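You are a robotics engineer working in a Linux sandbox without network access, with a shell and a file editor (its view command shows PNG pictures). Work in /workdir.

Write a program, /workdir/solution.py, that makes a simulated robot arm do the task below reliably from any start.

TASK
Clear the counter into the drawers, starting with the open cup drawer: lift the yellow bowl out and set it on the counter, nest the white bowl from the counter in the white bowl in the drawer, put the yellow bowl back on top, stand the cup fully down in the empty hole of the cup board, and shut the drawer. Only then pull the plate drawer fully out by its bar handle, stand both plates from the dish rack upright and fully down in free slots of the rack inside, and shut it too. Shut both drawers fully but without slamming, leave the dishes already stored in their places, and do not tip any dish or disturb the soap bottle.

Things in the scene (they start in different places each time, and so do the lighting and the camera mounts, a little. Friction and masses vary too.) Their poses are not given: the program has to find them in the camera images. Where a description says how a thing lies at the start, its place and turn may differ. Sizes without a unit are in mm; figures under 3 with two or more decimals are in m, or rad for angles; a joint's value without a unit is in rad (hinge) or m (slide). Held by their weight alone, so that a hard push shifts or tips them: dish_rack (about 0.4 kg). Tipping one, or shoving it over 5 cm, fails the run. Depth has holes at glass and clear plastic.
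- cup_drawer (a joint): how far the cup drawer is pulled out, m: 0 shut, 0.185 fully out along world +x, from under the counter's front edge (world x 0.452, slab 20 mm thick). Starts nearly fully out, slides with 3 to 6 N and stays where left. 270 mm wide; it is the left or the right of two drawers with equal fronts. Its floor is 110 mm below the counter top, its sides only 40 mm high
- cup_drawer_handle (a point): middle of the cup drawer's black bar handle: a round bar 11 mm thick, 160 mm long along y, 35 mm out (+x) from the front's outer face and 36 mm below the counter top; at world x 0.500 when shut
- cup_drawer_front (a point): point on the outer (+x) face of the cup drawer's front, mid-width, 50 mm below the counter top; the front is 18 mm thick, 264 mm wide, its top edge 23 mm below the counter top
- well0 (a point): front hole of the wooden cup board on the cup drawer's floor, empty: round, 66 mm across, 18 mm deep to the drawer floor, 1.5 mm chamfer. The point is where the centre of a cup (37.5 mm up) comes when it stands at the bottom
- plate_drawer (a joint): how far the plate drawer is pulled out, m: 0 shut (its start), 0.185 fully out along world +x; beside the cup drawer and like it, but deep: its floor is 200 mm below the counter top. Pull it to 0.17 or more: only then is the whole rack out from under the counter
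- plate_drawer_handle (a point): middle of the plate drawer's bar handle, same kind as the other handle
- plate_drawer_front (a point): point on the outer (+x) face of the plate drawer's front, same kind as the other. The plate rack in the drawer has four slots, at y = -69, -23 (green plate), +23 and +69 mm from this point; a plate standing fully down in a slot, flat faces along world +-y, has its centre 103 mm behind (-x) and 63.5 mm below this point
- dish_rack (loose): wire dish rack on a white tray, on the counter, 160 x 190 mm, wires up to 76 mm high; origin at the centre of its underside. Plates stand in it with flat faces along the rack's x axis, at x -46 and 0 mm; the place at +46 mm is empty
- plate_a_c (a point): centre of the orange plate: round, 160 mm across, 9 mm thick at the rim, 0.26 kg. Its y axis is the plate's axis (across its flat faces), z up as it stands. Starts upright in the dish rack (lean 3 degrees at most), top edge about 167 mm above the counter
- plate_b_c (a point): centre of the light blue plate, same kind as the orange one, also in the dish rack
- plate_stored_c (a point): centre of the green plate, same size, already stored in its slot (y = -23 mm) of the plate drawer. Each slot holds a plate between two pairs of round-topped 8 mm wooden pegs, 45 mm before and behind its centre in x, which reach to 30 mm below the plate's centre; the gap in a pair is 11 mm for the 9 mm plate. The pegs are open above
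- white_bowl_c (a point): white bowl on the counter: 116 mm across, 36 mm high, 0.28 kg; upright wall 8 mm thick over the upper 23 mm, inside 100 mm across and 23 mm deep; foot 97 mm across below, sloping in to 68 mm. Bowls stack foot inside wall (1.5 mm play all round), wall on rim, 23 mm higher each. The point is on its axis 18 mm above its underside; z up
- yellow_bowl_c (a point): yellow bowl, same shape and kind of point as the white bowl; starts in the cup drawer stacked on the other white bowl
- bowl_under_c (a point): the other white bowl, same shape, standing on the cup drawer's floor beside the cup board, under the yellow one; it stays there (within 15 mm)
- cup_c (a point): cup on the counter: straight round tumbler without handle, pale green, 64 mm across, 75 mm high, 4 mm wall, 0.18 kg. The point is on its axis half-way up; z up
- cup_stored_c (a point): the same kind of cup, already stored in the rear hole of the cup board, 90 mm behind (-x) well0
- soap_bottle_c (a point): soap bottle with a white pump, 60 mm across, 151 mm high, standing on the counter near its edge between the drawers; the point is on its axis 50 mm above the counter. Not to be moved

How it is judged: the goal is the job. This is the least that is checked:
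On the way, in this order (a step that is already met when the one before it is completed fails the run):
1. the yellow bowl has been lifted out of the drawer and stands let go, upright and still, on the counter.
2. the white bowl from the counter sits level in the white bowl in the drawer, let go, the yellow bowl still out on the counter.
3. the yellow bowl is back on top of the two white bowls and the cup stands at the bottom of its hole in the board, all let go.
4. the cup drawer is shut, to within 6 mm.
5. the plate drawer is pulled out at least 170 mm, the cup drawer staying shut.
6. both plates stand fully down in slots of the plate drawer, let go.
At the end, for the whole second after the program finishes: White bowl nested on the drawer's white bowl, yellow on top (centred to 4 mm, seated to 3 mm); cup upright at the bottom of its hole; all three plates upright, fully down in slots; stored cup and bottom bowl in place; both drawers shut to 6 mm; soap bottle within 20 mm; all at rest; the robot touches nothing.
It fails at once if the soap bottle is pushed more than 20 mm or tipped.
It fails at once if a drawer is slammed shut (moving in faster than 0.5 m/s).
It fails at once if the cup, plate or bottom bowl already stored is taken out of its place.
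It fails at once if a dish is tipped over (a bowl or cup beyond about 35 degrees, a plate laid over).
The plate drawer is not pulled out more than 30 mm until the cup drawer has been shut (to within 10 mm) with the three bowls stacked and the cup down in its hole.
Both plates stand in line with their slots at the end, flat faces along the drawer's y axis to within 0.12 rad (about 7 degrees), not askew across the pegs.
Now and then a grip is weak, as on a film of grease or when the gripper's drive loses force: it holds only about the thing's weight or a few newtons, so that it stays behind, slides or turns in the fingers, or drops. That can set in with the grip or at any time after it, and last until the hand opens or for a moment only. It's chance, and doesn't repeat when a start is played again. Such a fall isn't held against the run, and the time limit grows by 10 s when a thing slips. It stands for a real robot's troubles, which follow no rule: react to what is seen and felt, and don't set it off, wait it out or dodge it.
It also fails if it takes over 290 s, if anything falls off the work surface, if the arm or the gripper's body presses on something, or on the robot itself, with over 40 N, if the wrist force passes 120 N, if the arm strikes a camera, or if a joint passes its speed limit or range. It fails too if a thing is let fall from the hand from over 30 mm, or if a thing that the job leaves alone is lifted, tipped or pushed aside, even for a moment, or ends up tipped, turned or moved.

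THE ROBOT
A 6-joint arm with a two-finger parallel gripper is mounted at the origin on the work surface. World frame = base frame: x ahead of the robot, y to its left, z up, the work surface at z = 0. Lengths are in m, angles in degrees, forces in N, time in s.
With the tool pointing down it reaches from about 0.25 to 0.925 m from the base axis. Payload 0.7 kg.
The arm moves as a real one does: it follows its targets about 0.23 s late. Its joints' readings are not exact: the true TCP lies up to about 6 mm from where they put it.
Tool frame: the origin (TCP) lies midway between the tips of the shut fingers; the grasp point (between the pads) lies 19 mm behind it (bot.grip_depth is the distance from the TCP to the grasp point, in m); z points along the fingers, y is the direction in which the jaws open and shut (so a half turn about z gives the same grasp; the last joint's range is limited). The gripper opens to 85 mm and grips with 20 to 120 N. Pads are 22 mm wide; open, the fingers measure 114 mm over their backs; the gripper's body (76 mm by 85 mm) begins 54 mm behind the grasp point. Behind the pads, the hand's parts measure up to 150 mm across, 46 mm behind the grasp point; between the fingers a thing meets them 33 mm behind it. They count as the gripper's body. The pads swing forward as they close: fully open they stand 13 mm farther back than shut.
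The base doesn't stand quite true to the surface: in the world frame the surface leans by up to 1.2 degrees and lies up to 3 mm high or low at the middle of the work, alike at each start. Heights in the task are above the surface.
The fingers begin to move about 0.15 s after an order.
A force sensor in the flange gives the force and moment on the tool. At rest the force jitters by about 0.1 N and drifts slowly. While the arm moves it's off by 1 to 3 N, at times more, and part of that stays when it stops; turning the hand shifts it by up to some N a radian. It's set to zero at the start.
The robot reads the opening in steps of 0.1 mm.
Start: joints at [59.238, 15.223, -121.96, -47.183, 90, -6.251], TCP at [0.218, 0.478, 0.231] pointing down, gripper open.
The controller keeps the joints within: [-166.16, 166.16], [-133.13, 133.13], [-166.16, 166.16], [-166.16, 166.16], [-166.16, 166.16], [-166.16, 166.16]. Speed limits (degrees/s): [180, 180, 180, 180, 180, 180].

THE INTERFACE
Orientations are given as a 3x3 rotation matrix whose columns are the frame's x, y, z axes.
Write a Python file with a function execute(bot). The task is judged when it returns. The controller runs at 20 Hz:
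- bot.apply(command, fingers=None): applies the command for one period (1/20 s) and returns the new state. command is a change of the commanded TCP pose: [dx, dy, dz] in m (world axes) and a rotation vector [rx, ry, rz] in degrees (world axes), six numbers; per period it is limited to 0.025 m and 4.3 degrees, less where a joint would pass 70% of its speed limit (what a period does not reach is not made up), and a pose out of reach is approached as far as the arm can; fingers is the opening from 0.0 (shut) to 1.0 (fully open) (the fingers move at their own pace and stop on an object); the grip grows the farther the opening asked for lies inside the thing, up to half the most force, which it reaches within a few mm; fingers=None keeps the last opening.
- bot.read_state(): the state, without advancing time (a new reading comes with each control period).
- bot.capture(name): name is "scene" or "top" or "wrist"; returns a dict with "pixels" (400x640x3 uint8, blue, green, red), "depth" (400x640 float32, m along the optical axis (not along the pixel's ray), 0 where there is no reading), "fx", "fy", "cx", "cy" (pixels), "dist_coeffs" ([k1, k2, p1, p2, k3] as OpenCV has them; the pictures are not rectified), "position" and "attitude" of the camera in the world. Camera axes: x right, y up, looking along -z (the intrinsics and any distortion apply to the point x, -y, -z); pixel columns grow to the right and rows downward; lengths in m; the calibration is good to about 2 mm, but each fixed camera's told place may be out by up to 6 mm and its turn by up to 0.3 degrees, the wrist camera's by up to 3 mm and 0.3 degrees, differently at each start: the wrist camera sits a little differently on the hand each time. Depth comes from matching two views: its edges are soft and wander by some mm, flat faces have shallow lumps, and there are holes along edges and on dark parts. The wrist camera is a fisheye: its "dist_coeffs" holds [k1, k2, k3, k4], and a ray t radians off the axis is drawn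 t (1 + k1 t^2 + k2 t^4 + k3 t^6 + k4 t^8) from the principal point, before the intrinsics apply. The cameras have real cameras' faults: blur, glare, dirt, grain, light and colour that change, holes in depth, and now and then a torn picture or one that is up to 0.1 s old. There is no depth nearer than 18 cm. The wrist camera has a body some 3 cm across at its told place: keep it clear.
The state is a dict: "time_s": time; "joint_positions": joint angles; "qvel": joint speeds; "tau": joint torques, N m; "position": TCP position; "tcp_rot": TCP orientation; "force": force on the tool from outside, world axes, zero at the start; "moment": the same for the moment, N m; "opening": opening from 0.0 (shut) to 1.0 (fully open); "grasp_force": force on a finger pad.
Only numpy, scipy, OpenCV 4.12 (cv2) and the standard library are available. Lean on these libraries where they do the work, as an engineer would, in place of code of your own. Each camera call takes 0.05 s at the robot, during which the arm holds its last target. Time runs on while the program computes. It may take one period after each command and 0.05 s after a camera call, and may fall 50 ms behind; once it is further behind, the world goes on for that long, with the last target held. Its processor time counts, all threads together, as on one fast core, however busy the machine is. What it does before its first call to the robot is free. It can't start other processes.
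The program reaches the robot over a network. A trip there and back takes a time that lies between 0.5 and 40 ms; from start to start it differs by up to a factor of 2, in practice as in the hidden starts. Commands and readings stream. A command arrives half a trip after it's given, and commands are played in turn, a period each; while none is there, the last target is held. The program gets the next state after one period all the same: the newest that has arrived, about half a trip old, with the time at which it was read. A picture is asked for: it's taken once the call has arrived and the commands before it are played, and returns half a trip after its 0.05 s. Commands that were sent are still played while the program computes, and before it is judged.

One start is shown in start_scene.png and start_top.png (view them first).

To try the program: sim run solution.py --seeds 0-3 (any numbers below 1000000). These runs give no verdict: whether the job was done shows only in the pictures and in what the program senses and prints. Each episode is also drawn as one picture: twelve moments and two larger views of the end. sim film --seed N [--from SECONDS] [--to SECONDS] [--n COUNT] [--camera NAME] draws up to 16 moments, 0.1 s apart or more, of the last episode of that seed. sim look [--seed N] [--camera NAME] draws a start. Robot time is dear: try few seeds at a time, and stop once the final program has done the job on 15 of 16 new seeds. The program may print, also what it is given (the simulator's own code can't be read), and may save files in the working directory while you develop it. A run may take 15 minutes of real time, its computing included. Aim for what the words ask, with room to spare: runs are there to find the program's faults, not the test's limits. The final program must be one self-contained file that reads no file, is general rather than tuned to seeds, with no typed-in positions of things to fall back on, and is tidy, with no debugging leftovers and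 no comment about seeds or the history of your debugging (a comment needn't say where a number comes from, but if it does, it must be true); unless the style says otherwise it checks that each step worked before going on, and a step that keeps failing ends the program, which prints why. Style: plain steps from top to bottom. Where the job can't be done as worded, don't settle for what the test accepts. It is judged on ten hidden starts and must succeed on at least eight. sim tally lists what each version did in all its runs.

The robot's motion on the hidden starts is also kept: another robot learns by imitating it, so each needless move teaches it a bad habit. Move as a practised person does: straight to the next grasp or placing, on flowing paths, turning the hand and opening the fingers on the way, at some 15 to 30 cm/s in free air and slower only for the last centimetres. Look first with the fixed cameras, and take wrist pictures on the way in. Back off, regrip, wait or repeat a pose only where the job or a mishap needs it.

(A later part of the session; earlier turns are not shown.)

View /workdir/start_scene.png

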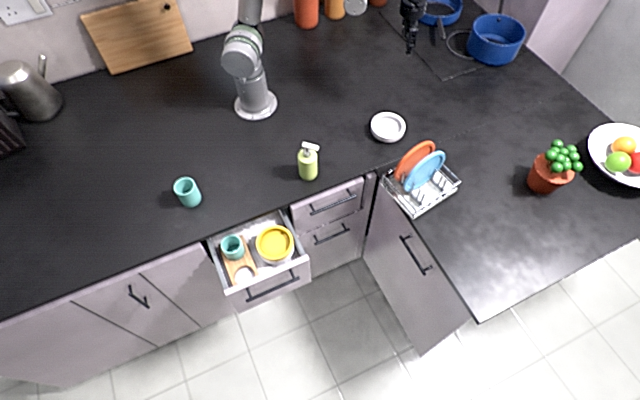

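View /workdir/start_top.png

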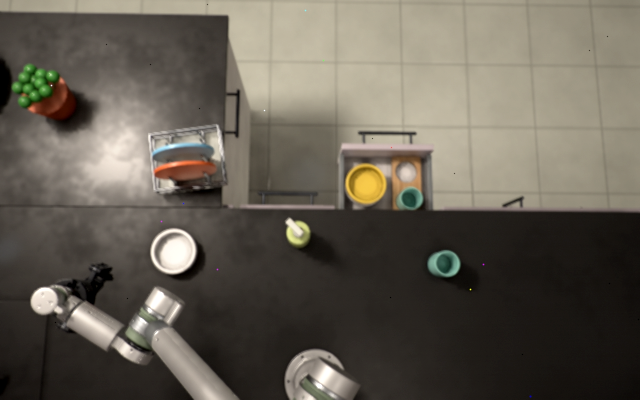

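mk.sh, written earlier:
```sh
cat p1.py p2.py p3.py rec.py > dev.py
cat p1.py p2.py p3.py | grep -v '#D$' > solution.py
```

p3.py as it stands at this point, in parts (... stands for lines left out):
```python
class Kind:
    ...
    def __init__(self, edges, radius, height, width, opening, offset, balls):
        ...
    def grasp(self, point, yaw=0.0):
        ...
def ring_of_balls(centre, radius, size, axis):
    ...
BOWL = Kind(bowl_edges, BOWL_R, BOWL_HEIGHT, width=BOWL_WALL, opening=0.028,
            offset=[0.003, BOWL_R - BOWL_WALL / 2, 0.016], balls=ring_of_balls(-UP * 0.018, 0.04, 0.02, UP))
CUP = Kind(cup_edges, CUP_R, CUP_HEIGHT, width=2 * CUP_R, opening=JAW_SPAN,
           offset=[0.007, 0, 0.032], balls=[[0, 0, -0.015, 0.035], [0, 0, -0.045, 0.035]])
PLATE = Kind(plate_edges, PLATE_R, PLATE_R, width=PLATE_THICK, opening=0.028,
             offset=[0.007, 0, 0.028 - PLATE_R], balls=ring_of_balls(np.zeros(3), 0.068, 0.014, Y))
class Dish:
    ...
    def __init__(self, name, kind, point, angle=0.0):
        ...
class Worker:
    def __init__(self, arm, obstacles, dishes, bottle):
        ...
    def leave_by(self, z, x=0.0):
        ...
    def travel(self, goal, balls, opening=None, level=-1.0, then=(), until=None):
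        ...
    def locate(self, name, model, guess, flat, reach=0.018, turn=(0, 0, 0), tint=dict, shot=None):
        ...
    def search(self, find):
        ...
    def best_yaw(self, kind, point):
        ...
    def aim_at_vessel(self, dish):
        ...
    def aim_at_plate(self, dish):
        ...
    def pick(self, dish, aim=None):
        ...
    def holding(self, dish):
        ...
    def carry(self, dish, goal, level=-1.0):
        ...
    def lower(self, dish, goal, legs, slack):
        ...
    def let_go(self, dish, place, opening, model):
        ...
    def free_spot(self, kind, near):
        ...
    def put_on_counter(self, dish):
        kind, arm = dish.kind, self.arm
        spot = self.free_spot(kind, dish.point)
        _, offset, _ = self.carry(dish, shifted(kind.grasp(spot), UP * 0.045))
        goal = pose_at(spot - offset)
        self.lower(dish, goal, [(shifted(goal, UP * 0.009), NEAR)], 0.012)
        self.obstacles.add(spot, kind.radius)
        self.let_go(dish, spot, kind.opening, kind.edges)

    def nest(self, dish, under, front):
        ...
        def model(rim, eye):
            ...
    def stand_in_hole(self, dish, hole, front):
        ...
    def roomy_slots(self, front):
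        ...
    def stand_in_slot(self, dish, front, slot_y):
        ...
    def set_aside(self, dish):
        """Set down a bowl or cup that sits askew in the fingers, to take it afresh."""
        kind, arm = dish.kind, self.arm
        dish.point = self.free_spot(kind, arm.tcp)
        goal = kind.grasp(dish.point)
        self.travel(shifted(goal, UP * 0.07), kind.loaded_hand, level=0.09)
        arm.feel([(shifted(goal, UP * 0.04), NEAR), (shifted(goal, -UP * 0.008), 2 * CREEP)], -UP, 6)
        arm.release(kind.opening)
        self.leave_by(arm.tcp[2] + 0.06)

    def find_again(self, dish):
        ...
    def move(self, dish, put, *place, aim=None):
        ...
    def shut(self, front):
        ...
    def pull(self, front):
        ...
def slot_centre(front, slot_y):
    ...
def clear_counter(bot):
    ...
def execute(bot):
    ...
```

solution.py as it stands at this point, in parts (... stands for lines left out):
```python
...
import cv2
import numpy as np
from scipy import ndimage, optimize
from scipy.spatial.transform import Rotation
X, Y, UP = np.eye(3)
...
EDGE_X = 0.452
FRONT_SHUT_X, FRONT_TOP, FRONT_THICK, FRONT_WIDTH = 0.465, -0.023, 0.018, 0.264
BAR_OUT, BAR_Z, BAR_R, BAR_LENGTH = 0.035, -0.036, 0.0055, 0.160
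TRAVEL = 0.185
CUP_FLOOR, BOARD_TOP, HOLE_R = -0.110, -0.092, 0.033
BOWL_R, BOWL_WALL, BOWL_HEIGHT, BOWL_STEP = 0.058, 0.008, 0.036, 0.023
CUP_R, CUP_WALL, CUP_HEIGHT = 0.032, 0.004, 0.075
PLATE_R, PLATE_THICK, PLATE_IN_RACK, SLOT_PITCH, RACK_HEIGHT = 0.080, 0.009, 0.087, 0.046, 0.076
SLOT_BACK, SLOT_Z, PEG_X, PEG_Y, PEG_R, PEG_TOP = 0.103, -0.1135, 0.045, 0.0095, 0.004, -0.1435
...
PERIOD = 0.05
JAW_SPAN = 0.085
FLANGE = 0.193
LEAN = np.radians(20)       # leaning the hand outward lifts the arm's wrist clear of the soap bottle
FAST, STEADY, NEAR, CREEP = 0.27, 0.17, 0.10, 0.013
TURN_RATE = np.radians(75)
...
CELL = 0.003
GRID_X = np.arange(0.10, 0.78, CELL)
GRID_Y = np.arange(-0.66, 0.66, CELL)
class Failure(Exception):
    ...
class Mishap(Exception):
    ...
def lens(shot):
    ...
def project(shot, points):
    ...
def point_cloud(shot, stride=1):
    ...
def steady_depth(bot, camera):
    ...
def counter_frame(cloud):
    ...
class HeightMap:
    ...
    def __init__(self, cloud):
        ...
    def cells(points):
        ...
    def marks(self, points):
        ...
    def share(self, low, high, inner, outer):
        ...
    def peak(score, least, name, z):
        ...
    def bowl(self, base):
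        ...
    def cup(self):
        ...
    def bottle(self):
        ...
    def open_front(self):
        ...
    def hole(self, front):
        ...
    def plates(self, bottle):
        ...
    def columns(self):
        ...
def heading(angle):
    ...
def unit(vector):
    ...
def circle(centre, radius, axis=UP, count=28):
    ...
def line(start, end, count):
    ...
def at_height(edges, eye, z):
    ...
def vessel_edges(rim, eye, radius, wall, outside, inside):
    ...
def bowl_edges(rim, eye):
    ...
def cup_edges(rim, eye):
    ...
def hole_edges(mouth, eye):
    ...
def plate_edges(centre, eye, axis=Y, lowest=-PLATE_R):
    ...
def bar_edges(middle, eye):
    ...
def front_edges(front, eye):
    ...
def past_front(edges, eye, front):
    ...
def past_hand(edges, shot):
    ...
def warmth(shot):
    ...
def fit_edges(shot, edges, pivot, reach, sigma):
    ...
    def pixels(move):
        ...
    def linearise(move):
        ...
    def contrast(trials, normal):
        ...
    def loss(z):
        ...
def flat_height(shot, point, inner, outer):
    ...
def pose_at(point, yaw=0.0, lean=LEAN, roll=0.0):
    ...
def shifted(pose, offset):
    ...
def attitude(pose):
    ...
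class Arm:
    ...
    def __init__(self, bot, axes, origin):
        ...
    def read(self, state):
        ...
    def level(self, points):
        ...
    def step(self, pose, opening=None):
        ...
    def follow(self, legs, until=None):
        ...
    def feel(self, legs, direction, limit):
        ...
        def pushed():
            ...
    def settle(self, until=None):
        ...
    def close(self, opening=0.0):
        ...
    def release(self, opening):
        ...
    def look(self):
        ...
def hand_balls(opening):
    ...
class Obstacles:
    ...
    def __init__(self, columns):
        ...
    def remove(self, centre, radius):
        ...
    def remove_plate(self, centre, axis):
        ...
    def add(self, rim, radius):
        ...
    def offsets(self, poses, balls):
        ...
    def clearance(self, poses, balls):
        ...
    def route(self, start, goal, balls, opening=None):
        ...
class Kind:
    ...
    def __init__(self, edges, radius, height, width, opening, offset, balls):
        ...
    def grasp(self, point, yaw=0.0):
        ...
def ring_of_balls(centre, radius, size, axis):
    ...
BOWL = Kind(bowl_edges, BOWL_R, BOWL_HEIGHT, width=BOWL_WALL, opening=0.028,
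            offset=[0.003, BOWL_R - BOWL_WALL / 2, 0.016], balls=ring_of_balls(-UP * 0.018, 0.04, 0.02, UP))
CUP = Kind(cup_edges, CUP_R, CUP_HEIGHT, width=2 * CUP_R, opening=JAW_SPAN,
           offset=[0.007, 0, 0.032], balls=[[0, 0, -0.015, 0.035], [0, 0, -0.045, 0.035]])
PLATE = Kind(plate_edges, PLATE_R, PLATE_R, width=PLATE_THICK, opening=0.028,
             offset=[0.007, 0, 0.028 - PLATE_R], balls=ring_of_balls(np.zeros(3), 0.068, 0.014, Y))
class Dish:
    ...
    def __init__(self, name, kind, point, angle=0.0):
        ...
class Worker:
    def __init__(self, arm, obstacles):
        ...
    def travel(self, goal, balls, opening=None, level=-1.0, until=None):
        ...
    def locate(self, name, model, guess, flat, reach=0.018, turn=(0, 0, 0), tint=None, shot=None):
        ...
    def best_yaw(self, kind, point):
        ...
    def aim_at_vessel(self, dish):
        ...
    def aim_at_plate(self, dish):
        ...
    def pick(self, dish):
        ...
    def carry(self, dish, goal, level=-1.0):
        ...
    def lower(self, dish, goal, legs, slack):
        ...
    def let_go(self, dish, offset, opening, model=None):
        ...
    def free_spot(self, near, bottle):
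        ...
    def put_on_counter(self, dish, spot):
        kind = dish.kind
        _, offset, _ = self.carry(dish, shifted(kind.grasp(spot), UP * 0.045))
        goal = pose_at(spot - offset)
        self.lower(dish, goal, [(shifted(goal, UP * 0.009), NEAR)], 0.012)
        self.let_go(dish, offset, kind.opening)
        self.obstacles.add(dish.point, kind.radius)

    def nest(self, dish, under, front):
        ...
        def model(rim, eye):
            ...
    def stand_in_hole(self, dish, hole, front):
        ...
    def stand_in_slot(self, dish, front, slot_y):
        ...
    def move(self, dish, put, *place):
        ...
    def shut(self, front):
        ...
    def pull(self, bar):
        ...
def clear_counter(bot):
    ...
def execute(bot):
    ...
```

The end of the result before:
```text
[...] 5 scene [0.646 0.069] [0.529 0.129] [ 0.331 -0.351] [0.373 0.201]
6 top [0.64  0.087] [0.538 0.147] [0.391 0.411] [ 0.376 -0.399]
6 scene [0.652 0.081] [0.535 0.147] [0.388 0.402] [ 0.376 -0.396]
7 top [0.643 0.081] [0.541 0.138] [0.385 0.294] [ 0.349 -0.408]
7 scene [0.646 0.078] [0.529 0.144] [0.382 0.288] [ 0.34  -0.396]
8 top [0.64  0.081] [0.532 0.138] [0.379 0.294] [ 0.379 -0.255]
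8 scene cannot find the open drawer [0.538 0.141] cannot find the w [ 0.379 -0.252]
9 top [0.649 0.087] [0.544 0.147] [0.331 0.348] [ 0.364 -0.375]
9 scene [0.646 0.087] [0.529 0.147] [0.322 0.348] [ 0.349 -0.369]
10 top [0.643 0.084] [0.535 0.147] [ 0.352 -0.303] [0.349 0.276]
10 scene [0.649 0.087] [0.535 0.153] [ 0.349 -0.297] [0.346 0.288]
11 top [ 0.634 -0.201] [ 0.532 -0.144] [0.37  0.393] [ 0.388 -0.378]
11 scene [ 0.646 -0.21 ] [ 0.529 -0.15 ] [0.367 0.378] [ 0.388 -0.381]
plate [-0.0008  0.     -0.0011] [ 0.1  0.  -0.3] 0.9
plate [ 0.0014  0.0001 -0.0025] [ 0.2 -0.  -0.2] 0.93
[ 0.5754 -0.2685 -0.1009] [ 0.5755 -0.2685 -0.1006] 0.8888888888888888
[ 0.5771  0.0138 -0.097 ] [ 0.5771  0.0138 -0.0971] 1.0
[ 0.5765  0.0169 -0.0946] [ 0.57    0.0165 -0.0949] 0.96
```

```bash
cd /workdir; python3 - <<'E'
s=open('p3.py').read()
s=s.replace('''        kind, arm = dish.kind, self.arm
        spot = self.free_spot(kind, dish.point)
        _, offset, _ = self.carry(dish, shifted(kind.grasp(spot), UP * 0.045))
''','''        kind = dish.kind
        spot = self.free_spot(kind, dish.point)
        shot, offset, _ = self.carry(dish, shifted(kind.grasp(spot), UP * 0.05))
        level = flat_height(shot, spot - UP * kind.height, 0, 0.15)
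        if level is not None:
            spot[2] = level + kind.height
''')
open('p3.py','w').write(s)
E
sh mk.sh; sim run dev.py --seeds 0,1,4,5 > o.txt; cat o.txt
```

```text
seed 0: stopped at 123.88 s: the program stopped with an error, or used up its computing time (123.88 s, 0.87 s of it while the program computed)
  peaks (forces smoothed over 0.04 s; joint_speed as a share of its limit): {'wrist_N': 85.17, 'joint_speed': 0.29}
  printed:
    Traceback (most recent call last):
      File "/workdir/dev.py", line 970, in execute
        finally: bot.save()
                 ~~~~~~~~^^
      File "/workdir/dev.py", line 965, in save
        _pk.dump((s.log,s.shots,_F),open(f'/workdir/data/r{k}.pkl','wb'));print('log',k)
        ~~~~~~~~^^^^^^^^^^^^^^^^^^^^^^^^^^^^^^^^^^^^^^^^^^^^^^^^^^^^^^^^^
    OSError: [Errno 27] File too large
    3.8 yellow bowl [ 0.5316 -0.1435 -0.0532] [-0.0094  0.0035 -0.0022] [0.2 0.4 0. ] 0.67
    5.5 closed 0.0067 54.5482 [ 4.2274 -5.6355 -1.2119]
    8.1 in hand yellow bowl [-0.0001 -0.0007 -0.0072] [-1.9  4.9 -0. ] 0.79 0.0059 61.9698
    8.1 in hand yellow bowl [-0.0017 -0.0005 -0.0108] [-3.7  3.8 -0. ] 0.92 0.0059 61.9698
    Trying again: the yellow bowl has shifted in the fingers
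    11.1 yaw 0.0 0.07
    12.0 yellow bowl [ 0.3688 -0.3708  0.0342] [-0.0012 -0.0008  0.0004] [ 0.5  0.3 -0. ] 0.83
    13.7 closed 0.0066 54.5954 [ 4.6626 -5.7869 -0.8724]
    14.7 in hand yellow bowl [-0.0006 -0.0007 -0.0022] [0.1 1.1 0. ] 0.9 0.0066 54.9013
    16.4 lower [ 0.0008 -0.0006 -0.0008] [-2.9815  0.5796 13.2955]
    16.7 let go yellow bowl [ 0.3706 -0.3704  0.0337] [ 0.0006 -0.0004  0.0006] [0.7 0.9 0. ] 0.82
    16.7 yaw -18.0 0.025
    20.6 white bowl [0.3781 0.3971 0.0329] [-0.0035 -0.0144 -0.001 ] [ 0.3  0.4 -0. ] 0.24
    20.9 white bowl [0.3787 0.4015 0.0326] [-0.0029 -0.01   -0.0012] [1.2 0.5 0. ] 0.42
    21.1 white bowl [0.3785 0.4015 0.0325] [-0.0031 -0.01   -0.0013] [1.1 0.6 0. ] 0.44
    Trying again: the wrist camera does not find the white bowl
    22.7 found again [0.379 0.402 0.036]
    22.7 yaw -13.0 0.025
    23.4 white bowl [0.3813 0.3919 0.0325] [ 0.0023 -0.0101 -0.0035] [0.1 0.4 0. ] 0.22
    23.9 white bowl [0.3783 0.4013 0.0327] [-0.0007 -0.0007 -0.0033] [1.3 0.8 0. ] 0.4
    24.0 white bowl [0.3783 0.4014 0.0327] [-0.0007 -0.0006 -0.0033] [1.4 0.8 0. ] 0.47
    25.7 closed 0.007 57.4682 [ 5.7622 -6.8324 -2.068 ]
    Trying again: the white bowl slipped out of the fingers
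    26.3 yaw -18.0 0.034
    26.9 white bowl [0.3749 0.3991 0.033 ] [-0.0034 -0.0023  0.0003] [1.8 0.8 0. ] 0.44
    27.3 white bowl [0.375  0.3993 0.0328] [-0.0033 -0.0021  0.0001] [ 1.6  0.7 -0. ] 0.41
    27.4 white bowl [0.3754 0.3993 0.0331] [-0.0029 -0.0021  0.0004] [ 1.6  0.5 -0. ] 0.42
    Trying again: the wrist camera does not find the white bowl
    28.9 found again [0.373 0.399 0.036]
    28.9 yaw -13.0 0.029
    29.6 white bowl [0.3752 0.3991 0.033 ] [ 0.0022  0.0001 -0.003 ] [1.1 1.4 0. ] 0.46
    31.4 closed 0.0066 55.3095 [ 4.7906 -6.1102 -1.1289]
    34.9 in hand white bowl [-0.0001 -0.0004 -0.0025] [-1.   0.9 -0. ] 0.54 0.0066 55.6797
    34.9 bottom bowl [ 0.5304 -0.1426 -0.0764] [-0.0012  0.0009 -0.0002] [0. 0. 0.] 0.59
    36.8 lower [ 0.0008 -0.0002 -0.0014] [-2.4685  0.4973 11.0777]
    37.1 let go white bowl [ 0.5323 -0.1441 -0.0535] [ 0.0018 -0.0016 -0.0002] [ 0.5  0.1 -0. ] 0.65
    37.1 yaw 0.0 0.07
    39.2 yellow bowl [ 0.3711 -0.3702  0.0347] [ 0.0011 -0.0002  0.0016] [ 0.4  0.2 -0. ] 0.67
    40.9 closed 0.0065 55.5637 [ 4.6396 -4.8203 -0.4999]
    43.1 in hand yellow bowl [-0.0007 -0.0009 -0.0024] [-0.2  1.   0. ] 0.89 0.0065 55.8166
    43.1 white bowl [ 0.5354 -0.1455 -0.0532] [ 0.005  -0.003   0.0002] [ 0. -0.  0.] 0.33
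    43.2 white bowl [ 0.5356 -0.1486 -0.0527] [ 0.0052 -0.006   0.0007] [ 0. -0. -0.] 0.42
    43.3 white bowl [ 0.5356 -0.1483 -0.0528] [ 0.0052 -0.0057  0.0006] [ 0. -0. -0.] 0.44
    45.2 lower [ 0.0003  0.0003 -0.0008] [-1.9791 -0.1445 11.3746]
    45.5 let go yellow bowl [ 0.5319 -0.1427 -0.0303] [ 0.0015 -0.0002  0.0001] [ 0.7  0.3 -0. ] 0.73
    45.5 yaw 0.0 0.07
    47.1 cup [ 0.3923 -0.1824  0.0725] [-0.0013  0.0001 -0.0004] [0.6 0.4 0. ] 0.69
    48.8 closed 0.062 64.0491 [ 3.5817 -4.146  15.566 ]
    50.6 in hand cup [ 0.0007 -0.0004 -0.0016] [ 0.6 -0.   0. ] 0.65 0.0618 65.5584
    50.7 hole [ 0.5769 -0.268  -0.0955] [ 0.0033  0.0044 -0.0013] [0. 0. 0.] 0.92
    52.9 lower [ 0.0016 -0.0003  0.0175] [-0.5922  1.1639 11.1143]
    55.3 lower [ 0.0021 -0.0014 -0.0001] [-1.7937 -3.5175 11.8692]
    55.6 let go cup [ 0.5777 -0.2698 -0.0389] [ 0.0009 -0.0018 -0.0004] [0.3 0.6 0. ] 0.87
    60.2 shut [-0.0011  0.0003  0.0008] [ 17.3787   3.1746 -18.1343]
    62.4 handle [ 0.4966  0.0832 -0.0383] [-0.0034  0.0037 -0.0001] [ 0. -0.  0.] 0.72
    64.0 closed 0.0103 15.4179 [ 2.6257 -1.7984 -1.4442]
    66.1 pull [ 0.0009  0.0008 -0.0002] [-15.8818 -12.102   10.4235]
    66.4 slots 0.07 0.07
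    68.8 plate [0.5569 0.4414 0.0827] [ 0.0028  0.0155 -0.0021] [0.1 0.3 1.2] 0.57
    70.4 closed 0.0078 59.8879 [-4.0376 -0.663   0.4765]
    73.8 in hand plate [-0.0155  0.0005  0.0149] [-0.2  0.  -0.5] 0.7 0.0078 59.0961
    73.8 drawer front [ 0.6454  0.0855 -0.0283] [-0.0012  0.0023 -0.0029] [ 0.  -0.   0.6] 0.83
    76.3 lower [0.0041 0.0005 0.0176] [-7.216  -1.2684 40.3835]
    77.9 lower [0.0089 0.0011 0.0158] [-0.9913  0.404  17.2865]
    79.8 lower [0.0136 0.0008 0.0137] [ 3.3101 -1.7115 11.1312]
    79.9 lower [0.0131 0.0015 0.0134] [-5.897  -1.9804 25.3434]
    Trying again: the plate does not go down
    82.3 in hand plate [ 0.0067 -0.0007 -0.0058] [0.2 0.  0.5] 0.57 0.0078 62.2554
    82.4 drawer front [ 0.6368  0.0854 -0.028 ] [-0.0098  0.0023 -0.0027] [ 0.  -0.   0.7] 0.88
    82.9 lower [ 0.0126 -0.0006  0.152 ] [10.6817 -0.8095 12.1534]
    96.1 lower [ 0.0043  0.0003 -0.0035] [-17.3397  -1.5112   8.9174]
    96.4 let go plate [ 0.5331  0.1078 -0.1102] [-0.0004  0.0006  0.0083] [ 0.5  0.  -0.3] 0.5
    96.5 let go plate [ 0.5336  0.1056 -0.1099] [ 0.     -0.0016  0.0087] [-0.7  0.   0.7] 0.64
    96.6 let go plate [ 0.5333  0.1074 -0.1101] [-0.0002  0.0002  0.0085] [ 0.4  0.  -0.1] 0.5
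    Trying again: the plate does not stand as it should
    98.1 plate [ 0.5201  0.106  -0.116 ] [-0.0135 -0.0012  0.0026] [-1.3  0.1  0.9] 0.69
    99.7 closed 0.0079 59.6455 [ 4.3723 -5.7056  2.2418]
    102.5 in hand plate [-0.0025 -0.001  -0.0144] [0.7 0.  0.3] 0.77 0.0079 59.9695
    102.5 drawer front [ 0.6252  0.0855 -0.0282] [-0.0215  0.0023 -0.0028] [ 0.  -0.   0.7] 0.92
    106.2 lower [ 0.      0.0005 -0.0072] None
    106.5 let go plate [ 0.521   0.1081 -0.1157] [-0.0008  0.0008  0.0029] [0.4 0.  0.1] 0.77
    108.9 plate [0.5101 0.4195 0.0825] [ 0.002  -0.0073 -0.0023] [0.6 0.3 1. ] 0.82
    110.5 closed 0.0079 59.3391 [-3.9269 -0.0631 -1.542 ]
    113.6 in hand plate [-0.0006 -0.001  -0.0115] [0.6 0.  0.5] 0.7 0.0079 58.7706
    113.6 drawer front [ 0.6257  0.0853 -0.0279] [-0.0209  0.0022 -0.0026] [ 0.  -0.   0.6] 0.95
    117.4 lower [ 0.      0.0005 -0.0071] None
    117.7 let go plate [ 0.5215  0.1535 -0.1173] [-0.0004  0.0003  0.0011] [-1.4  0.   0.8] 1.0
    122.6 shut [-0.0018  0.0003  0.001 ] [ 16.4062  -2.4669 -14.912 ]
    Done.
seed 1: ran (80.65 s, 0.41 s of it while the program computed)
  peaks (forces smoothed over 0.04 s; joint_speed as a share of its limit): {'wrist_N': 55.96, 'joint_speed': 0.52}
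  printed:
    3.0 yellow bowl [ 0.5297  0.1415 -0.0505] [-0.0023 -0.0025  0.0005] [0.1 0.1 0. ] 0.82
    4.7 closed 0.0071 56.7554 [-4.2753 -0.2335  1.6585]
    7.0 in hand yellow bowl [-0.0002  0.0023 -0.0013] [0.3 1.7 0. ] 0.79 0.0071 56.6847
    8.7 lower [ 0.0012  0.0005 -0.0015] [-2.6841 -1.8449 13.4397]
    8.9 let go yellow bowl [0.3711 0.2311 0.0367] [ 0.0011  0.0011 -0.0003] [-0.1  1.1 -0. ] 0.7
    8.9 yaw -8.0 0.028
    10.4 white bowl [0.29   0.3611 0.0356] [ 0.0033 -0.0054 -0.001 ] [-0.4 -0.1 -0. ] 0.83
    12.2 closed 0.0069 54.4177 [-4.7087 -0.8416  1.8528]
    15.5 in hand white bowl [-0.0007  0.0025 -0.001 ] [-0.3  0.6  0. ] 0.81 0.0069 54.391
    15.5 bottom bowl [ 0.5287  0.1431 -0.0732] [-0.001   0.0016  0.0003] [0. 0. 0.] 0.7
    17.4 lower [ 0.0011  0.0002 -0.0012] [-2.5304 -1.2692 12.1087]
    17.7 let go white bowl [ 0.5305  0.1433 -0.0507] [ 0.0017  0.0003 -0.0005] [-0.4  1.7  0. ] 0.64
    17.7 yaw 2.0 0.042
    19.5 yellow bowl [0.3705 0.2311 0.0366] [ 0.0005  0.0011 -0.0003] [-0.2  0.2  0. ] 0.9
    21.3 closed 0.0071 57.237 [-3.0762 -1.3954  1.987 ]
    23.1 in hand yellow bowl [-0.0004  0.0024 -0.0009] [0.3 1.4 0. ] 0.83 0.0071 57.1225
    23.1 white bowl [ 0.5302  0.1433 -0.0506] [ 0.0015  0.0002 -0.0005] [ 0. -0.  0.] 0.63
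    24.9 lower [-0.0004 -0.     -0.0002] [-1.8289 -2.8584 12.9657]
    25.2 let go yellow bowl [ 0.5308  0.143  -0.0275] [ 0.0006 -0.0002  0.0002] [0.2 1.4 0. ] 0.72
    25.2 yaw -1.0 0.07
    27.5 cup [ 0.3817 -0.2301  0.0767] [0.002  0.0005 0.0012] [ 0.3  0.7 -0. ] 0.82
    29.2 closed 0.0617 66.453 [-5.0523  3.2239 19.2425]
    31.4 in hand cup [0.0008 0.0025 0.0001] [-0.2  0.2 -0. ] 0.81 0.0617 65.5397
    31.4 hole [ 0.5761  0.0176 -0.0911] [ 0.0073 -0.0039  0.0003] [-0.  0. -0.] 0.96
    33.5 lower [0.0014 0.0002 0.0182] [-3.2576  0.4656 13.887 ]
    34.7 lower [ 0.0056 -0.0001  0.0178] [ 0.5199 -0.0127 11.5077]
    37.3 lower [ 0.0061 -0.0005  0.0002] [-3.3945  2.4299 16.4086]
    37.6 let go cup [ 0.5799  0.0174 -0.0347] [ 0.0038 -0.0002 -0.0006] [ 0.3  0.7 -0. ] 0.87
    42.4 shut [-0.0027  0.0003  0.0008] [ 17.5223   0.9022 -22.3922]
    44.6 handle [ 0.4955 -0.1988 -0.0322] [-0.0045 -0.0063  0.0033] [0. 0. 0.] 0.84
    46.2 closed 0.0103 15.662 [ 17.9588   8.3859 -13.5646]
    46.6 pull [-0.1793  0.0007 -0.0006] [-22.3562   6.7846  21.4613]
    Trying again: the drawer did not come out to its stop
    49.8 handle [ 0.5494 -0.1819 -0.0324] [ 0.0004  0.0169 -0.0002] [0. 0. 0.] 0.72
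    51.5 closed 0.01 0.0 [ 2.1435  2.0576 -1.3312]
    56.5 pull [0.0447 0.0003 0.0005] None
    Trying again: the drawer did not come out to its stop
    60.0 handle [ 0.561  -0.1617 -0.0324] [0.012  0.0202 0.    ] [ 0. -0.  0.] 0.5
    61.7 closed 0.01 0.0 [ 2.3355  1.5709 -0.8715]
    66.7 pull [0.0448 0.0003 0.0005] None
    Trying again: the drawer did not come out to its stop
    70.2 handle [ 0.562  -0.1858 -0.0323] [ 0.013  -0.0241  0.0001] [0. 0. 0.] 0.59
    71.9 closed 0.01 0.0 [ 2.9076  1.964  -1.2461]
    76.9 pull [0.0448 0.0003 0.0005] None
    Trying again: the drawer did not come out to its stop
    Stopped: the plate drawer could not be pulled out
    log 34327
seed 4: stopped at 80.86 s: the program stopped with an error, or used up its computing time (80.86 s, 0.39 s of it while the program computed)
  peaks (forces smoothed over 0.04 s; joint_speed as a share of its limit): {'wrist_N': 61.96, 'joint_speed': 0.29}
  printed:
    Traceback (most recent call last):
      File "/workdir/dev.py", line 970, in execute
        finally: bot.save()
                 ~~~~~~~~^^
      File "/workdir/dev.py", line 965, in save
        _pk.dump((s.log,s.shots,_F),open(f'/workdir/data/r{k}.pkl','wb'));print('log',k)
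        ~~~~~~~~^^^^^^^^^^^^^^^^^^^^^^^^^^^^^^^^^^^^^^^^^^^^^^^^^^^^^^^^^
    OSError: [Errno 27] File too large
    3.8 yellow bowl [ 0.5332 -0.1412 -0.0538] [-0.0018  0.0028 -0.0028] [ 0.   0.6 -0. ] 0.81
    5.5 closed 0.0074 56.8714 [-0.2357  4.4774  5.3536]
    Trying again: the yellow bowl slipped out of the fingers
    7.1 yellow bowl [ 0.5342 -0.1411 -0.0538] [ 0.001  0.    -0.   ] [ 0.   0.5 -0. ] 0.78
    Trying again: the fingers struck the yellow bowl
    9.4 yellow bowl [ 0.5318 -0.141  -0.0537] [-0.0024  0.0001  0.0001] [0.3 0.3 0. ] 0.79
    11.1 closed 0.007 55.0319 [1.0341 5.4841 4.6292]
    13.3 in hand yellow bowl [ 0.0008  0.0003 -0.0024] [-0.2  1.2 -0. ] 0.85 0.007 57.2329
    15.0 lower [ 0.0009 -0.0005 -0.0015] [-2.7764  0.2122 12.9098]
    15.3 let go yellow bowl [ 0.3698 -0.1302  0.0329] [-0.0002 -0.0002 -0.0003] [ 0.3  1.4 -0. ] 0.73
    15.3 yaw -2.0 0.07
    16.8 white bowl [ 0.3322 -0.2965  0.0341] [ 0.003  -0.0024  0.0009] [ 0.2 -0.1 -0. ] 0.58
    18.5 closed 0.0071 54.6779 [1.1743 3.6571 2.4965]
    20.6 in hand white bowl [-0.0002  0.0005 -0.002 ] [-0.1  0.9 -0. ] 0.74 0.0071 54.6296
    20.6 bottom bowl [ 0.5312 -0.1395 -0.0763] [-0.0019  0.0017  0.0005] [ 0.  0. -0.] 0.75
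    22.5 lower [ 0.0013  0.0002 -0.0012] [-1.9221  0.0862  9.2322]
    22.8 let go white bowl [ 0.5338 -0.1403 -0.0542] [ 0.0025 -0.0008 -0.0009] [0.7 0.2 0. ] 0.75
    22.8 yaw 1.0 0.07
    24.6 yellow bowl [ 0.37   -0.1305  0.0336] [ 0.     -0.0005  0.0005] [ 0.2  0.2 -0. ] 0.77
    26.3 closed 0.007 54.7727 [0.579  4.845  5.5054]
    28.1 in hand yellow bowl [ 0.0001  0.0006 -0.0022] [-0.5  1.1 -0. ] 0.85 0.007 54.9757
    28.1 white bowl [ 0.533  -0.1395 -0.0534] [ 0.0017 -0.     -0.0001] [-0.  0. -0.] 0.57
    30.1 lower [ 0.0009  0.0008 -0.0019] [-1.4091  0.9616 10.3535]
    30.4 let go yellow bowl [ 0.5346 -0.1401 -0.031 ] [ 0.0016 -0.0005 -0.0006] [ 0.9  1.  -0. ] 0.71
    30.4 yaw -18.0 0.025
    33.6 cup [0.3293 0.3479 0.0708] [-0.0028 -0.012  -0.0014] [0.2 0.7 0. ] 0.94
    35.4 closed 0.0618 66.4171 [ 0.4311  3.1269 11.0335]
    39.2 in hand cup [ 0.0002  0.0002 -0.0067] [ 0.3 -0.3  0. ] 0.67 0.0615 71.3181
    39.2 hole [ 0.578  -0.2654 -0.0953] [ 0.0028 -0.0013 -0.0005] [ 0.  0. -0.] 1.0
    41.4 lower [ 0.0012 -0.0001  0.0176] [-1.325   0.5987  9.4108]
    42.2 lower [0.0009 0.0002 0.0181] [-3.1368  2.6649 13.9044]
    43.5 lower [ 0.0026 -0.0007  0.0179] [-1.7816  2.4159 14.6217]
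    45.0 lower [ 0.0044 -0.001   0.0179] [ 0.0942  1.4855 12.7882]
    Trying again: the cup does not go down
    46.9 in hand cup [ 0.0004  0.0001 -0.0066] [ 0.3 -0.4  0. ] 0.69 0.0615 71.3534
    46.9 hole [ 0.5807 -0.2654 -0.0956] [ 0.0056 -0.0012 -0.0007] [0. 0. 0.] 1.0
    49.0 lower [ 0.0013 -0.0002  0.0184] [-1.5057  0.4534  7.9907]
    51.4 lower [ 0.0012 -0.0005  0.0006] [-1.2878 -4.8512 14.1047]
    51.7 let go cup [ 0.5788 -0.2662 -0.0393] [-0.002  -0.0008 -0.0007] [-0.5 -0.1 -0. ] 0.87
    56.4 shut [-0.0026  0.0003  0.0008] [ 16.6712   3.2822 -16.1849]
    58.6 handle [ 0.4949  0.0827 -0.0381] [-0.0051 -0.0021  0.0008] [ 0. -0.  0.] 0.62
    60.2 closed 0.0103 16.0907 [10.2747  1.7849 -5.4419]
    60.6 pull [-0.1782  0.0012  0.0001] [-14.0292  -2.0696   8.249 ]
    Trying again: the drawer did not come out to its stop
    64.4 handle [ 0.5066  0.0827 -0.038 ] [0.0117 0.     0.    ] [0. 0. 0.] 0.66
    66.0 closed 0.0103 16.1255 [ 3.2623 -0.604   0.6934]
    67.7 pull [-0.01    0.0007  0.0002] [-33.0548  -0.6753  30.1387]
    Trying again: the drawer did not come out to its stop
    71.0    flat 0
    71.0 handle [ 0.6802  0.0827 -0.0373] [-0.0008 -0.      0.0007] [0. 0. 0.] 0.85
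    72.6 closed 0.0103 15.8803 [ 2.5956 -0.9759  0.3909]
    73.1 pull [-0.0097  0.0003  0.0004] [-25.0277  -2.5014  24.0553]
    Trying again: the drawer did not come out to its stop
    76.4    flat 0
    76.4 handle [ 0.6802  0.0827 -0.0368] [-0.0008 -0.      0.0005] [0. 0. 0.] 0.81
    78.0 closed 0.0103 15.764 [ 2.6846 -1.3654  0.2808]
    78.5 pull [-0.0095  0.0002  0.0004] [-24.621   -1.7682  22.2754]
    Trying again: the drawer did not come out to its stop
    Stopped: the plate drawer could not be pulled out
seed 5: ran (88.66 s, 0.48 s of it while the program computed)
  peaks (forces smoothed over 0.04 s; joint_speed as a share of its limit): {'wrist_N': 47.07, 'joint_speed': 0.51}
  printed:
    2.9 yellow bowl [ 0.5363  0.1351 -0.0549] [ 0.0013 -0.0029 -0.0039] [0.  1.2 0. ] 0.54
    4.6 closed 0.0069 62.4861 [ 5.7828 -0.8164 -0.594 ]
    7.4 in hand yellow bowl [ 0.0024  0.     -0.0031] [-0.3  1.6  0. ] 0.83 0.0069 62.239
    9.2 lower [ 0.0008  0.0006 -0.0024] [-1.2303 -2.1333 17.2502]
    9.5 let go yellow bowl [0.2704 0.1307 0.0322] [ 0.0004  0.0007 -0.0005] [-0.2  0.8  0. ] 0.7
    9.5 yaw -2.0 0.07
    12.2 white bowl [ 0.3307 -0.3422  0.0323] [0.0013 0.0057 0.0002] [0.8 0.2 0. ] 0.78
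    13.9 closed 0.0073 59.2078 [ 5.0935 -0.6135  1.7677]
    Trying again: the white bowl slipped out of the fingers
    14.6 yaw -1.0 0.07
    15.3 white bowl [ 0.3325 -0.3394  0.0323] [ 0.0019  0.0028 -0.    ] [ 0.6 -0.   0. ] 0.78
    17.0 closed 0.007 61.1911 [ 4.574  -1.0812  2.2619]
    20.4 in hand white bowl [ 0.0025 -0.0005 -0.0015] [-0.2  1.2  0. ] 0.79 0.007 60.654
    20.4 bottom bowl [ 0.5388  0.1356 -0.0783] [ 0.0025  0.0005 -0.0004] [0. 0. 0.] 0.64
    22.3 lower [ 0.0017  0.0006 -0.0008] [-1.6785 -0.6979 12.3804]
    22.6 let go white bowl [ 0.5415  0.1358 -0.0557] [ 0.0027  0.0001 -0.0004] [0.4 0.2 0. ] 0.69
    22.6 yaw 1.0 0.034
    24.8 yellow bowl [0.2697 0.1305 0.0324] [-0.0003  0.0005 -0.0003] [0.1 0.3 0. ] 0.81
    26.5 closed 0.007 58.2582 [ 5.0537 -1.0422  1.9476]
    28.8 in hand yellow bowl [ 0.0023 -0.0004 -0.0014] [-0.5  1.   0. ] 0.74 0.007 58.038
    28.8 white bowl [ 0.5406  0.137  -0.0552] [0.0018 0.0013 0.0001] [-0.  0. -0.] 0.5
    30.6 lower [ 0.0001 -0.0004 -0.0009] [-1.051  -0.9739 12.522 ]
    30.9 let go yellow bowl [ 0.5411  0.1368 -0.0328] [ 0.0005 -0.0002 -0.0007] [-0.1  1.1  0. ] 0.73
    30.9 yaw -2.0 0.053
    32.7 cup [0.3768 0.2035 0.0703] [-0.0035 -0.0006 -0.0009] [-0.2  0.5 -0. ] 0.83
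    34.4 closed 0.0618 67.0083 [ 4.2153 -1.7522  9.087 ]
    36.5 in hand cup [ 0.0007  0.0001 -0.0005] [-0.3  0.1  0. ] 0.79 0.0618 65.6711
    36.5 hole [ 0.5782  0.0118 -0.0963] [-0.0002  0.0027 -0.0004] [ 0.  0. -0.] 0.96
    40.1 lower [ 0.001   0.0007 -0.0002] [-2.2252 -0.8256 15.844 ]
    40.4 let go cup [ 0.5785  0.0123 -0.0403] [ 0.0003  0.0005 -0.0011] [0.1 1.2 0. ] 0.83
    45.2 shut [-0.0033  0.0003  0.0008] [ 16.8818   1.3497 -21.5023]
    47.5 handle [ 0.4977 -0.1967 -0.038 ] [-0.0023  0.0051  0.0019] [0. 0. 0.] 0.77
    49.2 closed 0.0103 16.338 [-1.3321 -2.0071  4.4571]
    51.3 pull [-0.0001  0.0002  0.    ] [-16.5727   2.1727   7.9556]
    51.6 slots 0.07 0.07
    54.5 plate [0.5731 0.3346 0.0819] [-0.0013  0.0073 -0.0013] [-0.2  1.   0.3] 0.82
    56.1 closed 0.0081 59.7378 [-2.8525  0.5017  1.2638]
    Trying again: the plate slipped out of the fingers
    57.4 plate [0.5719 0.3358 0.0817] [-0.0011  0.0012 -0.0002] [-0.1  0.5  0.2] 0.83
    Trying again: the fingers struck the plate
    59.4 plate [0.5729 0.3344 0.0815] [ 0.001  -0.0014 -0.0002] [ 0.2 -0.7  0. ] 0.86
    61.0 closed 0.0081 59.5146 [-1.9939  0.595  -0.7596]
    65.2 in hand plate [-0.0067 -0.0016 -0.0211] [0.8 0.  0.2] 0.8 0.0081 59.1984
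    65.2 drawer front [ 0.6489 -0.1985 -0.029 ] [ 0.0012 -0.0018 -0.004 ] [ 0.  -0.   0.7] 0.92
    68.8 lower [-0.0008  0.0004 -0.0077] None
    69.1 let go plate [ 0.5455 -0.1758 -0.1182] [-0.0002  0.0009  0.0013] [0.1 0.  0.1] 0.82
    72.0 plate [0.5241 0.3246 0.0817] [-0.0049  0.0053 -0.0015] [-0.3 -1.7  0.5] 0.9
    73.6 closed 0.0081 59.7241 [-1.9549  0.4559  0.5164]
    77.4 in hand plate [-0.0051 -0.0013 -0.0203] [0.8 0.  0.3] 0.73 0.0081 58.9847
    77.4 drawer front [ 0.6492 -0.1992 -0.0288] [ 0.0015 -0.0025 -0.0038] [ 0.  -0.   0.6] 0.93
    81.0 lower [ 0.0001  0.0004 -0.0071] None
    81.3 let go plate [ 0.5446 -0.1297 -0.1163] [-0.0009  0.0016  0.003 ] [ 0.4  0.  -0.2] 0.82
    86.1 shut [-0.0019  0.0004  0.0008] [ 17.1927   1.6078 -18.8904]
    Done.
    log 57432
seed 0 drawn, picture: /workdir/pics/film_20_0.png
seed 1 drawn, picture: /workdir/pics/film_20_1.png
seed 4 drawn, picture: /workdir/pics/film_20_4.png
seed 5 drawn, picture: /workdir/pics/film_20_5.png
4 run
```

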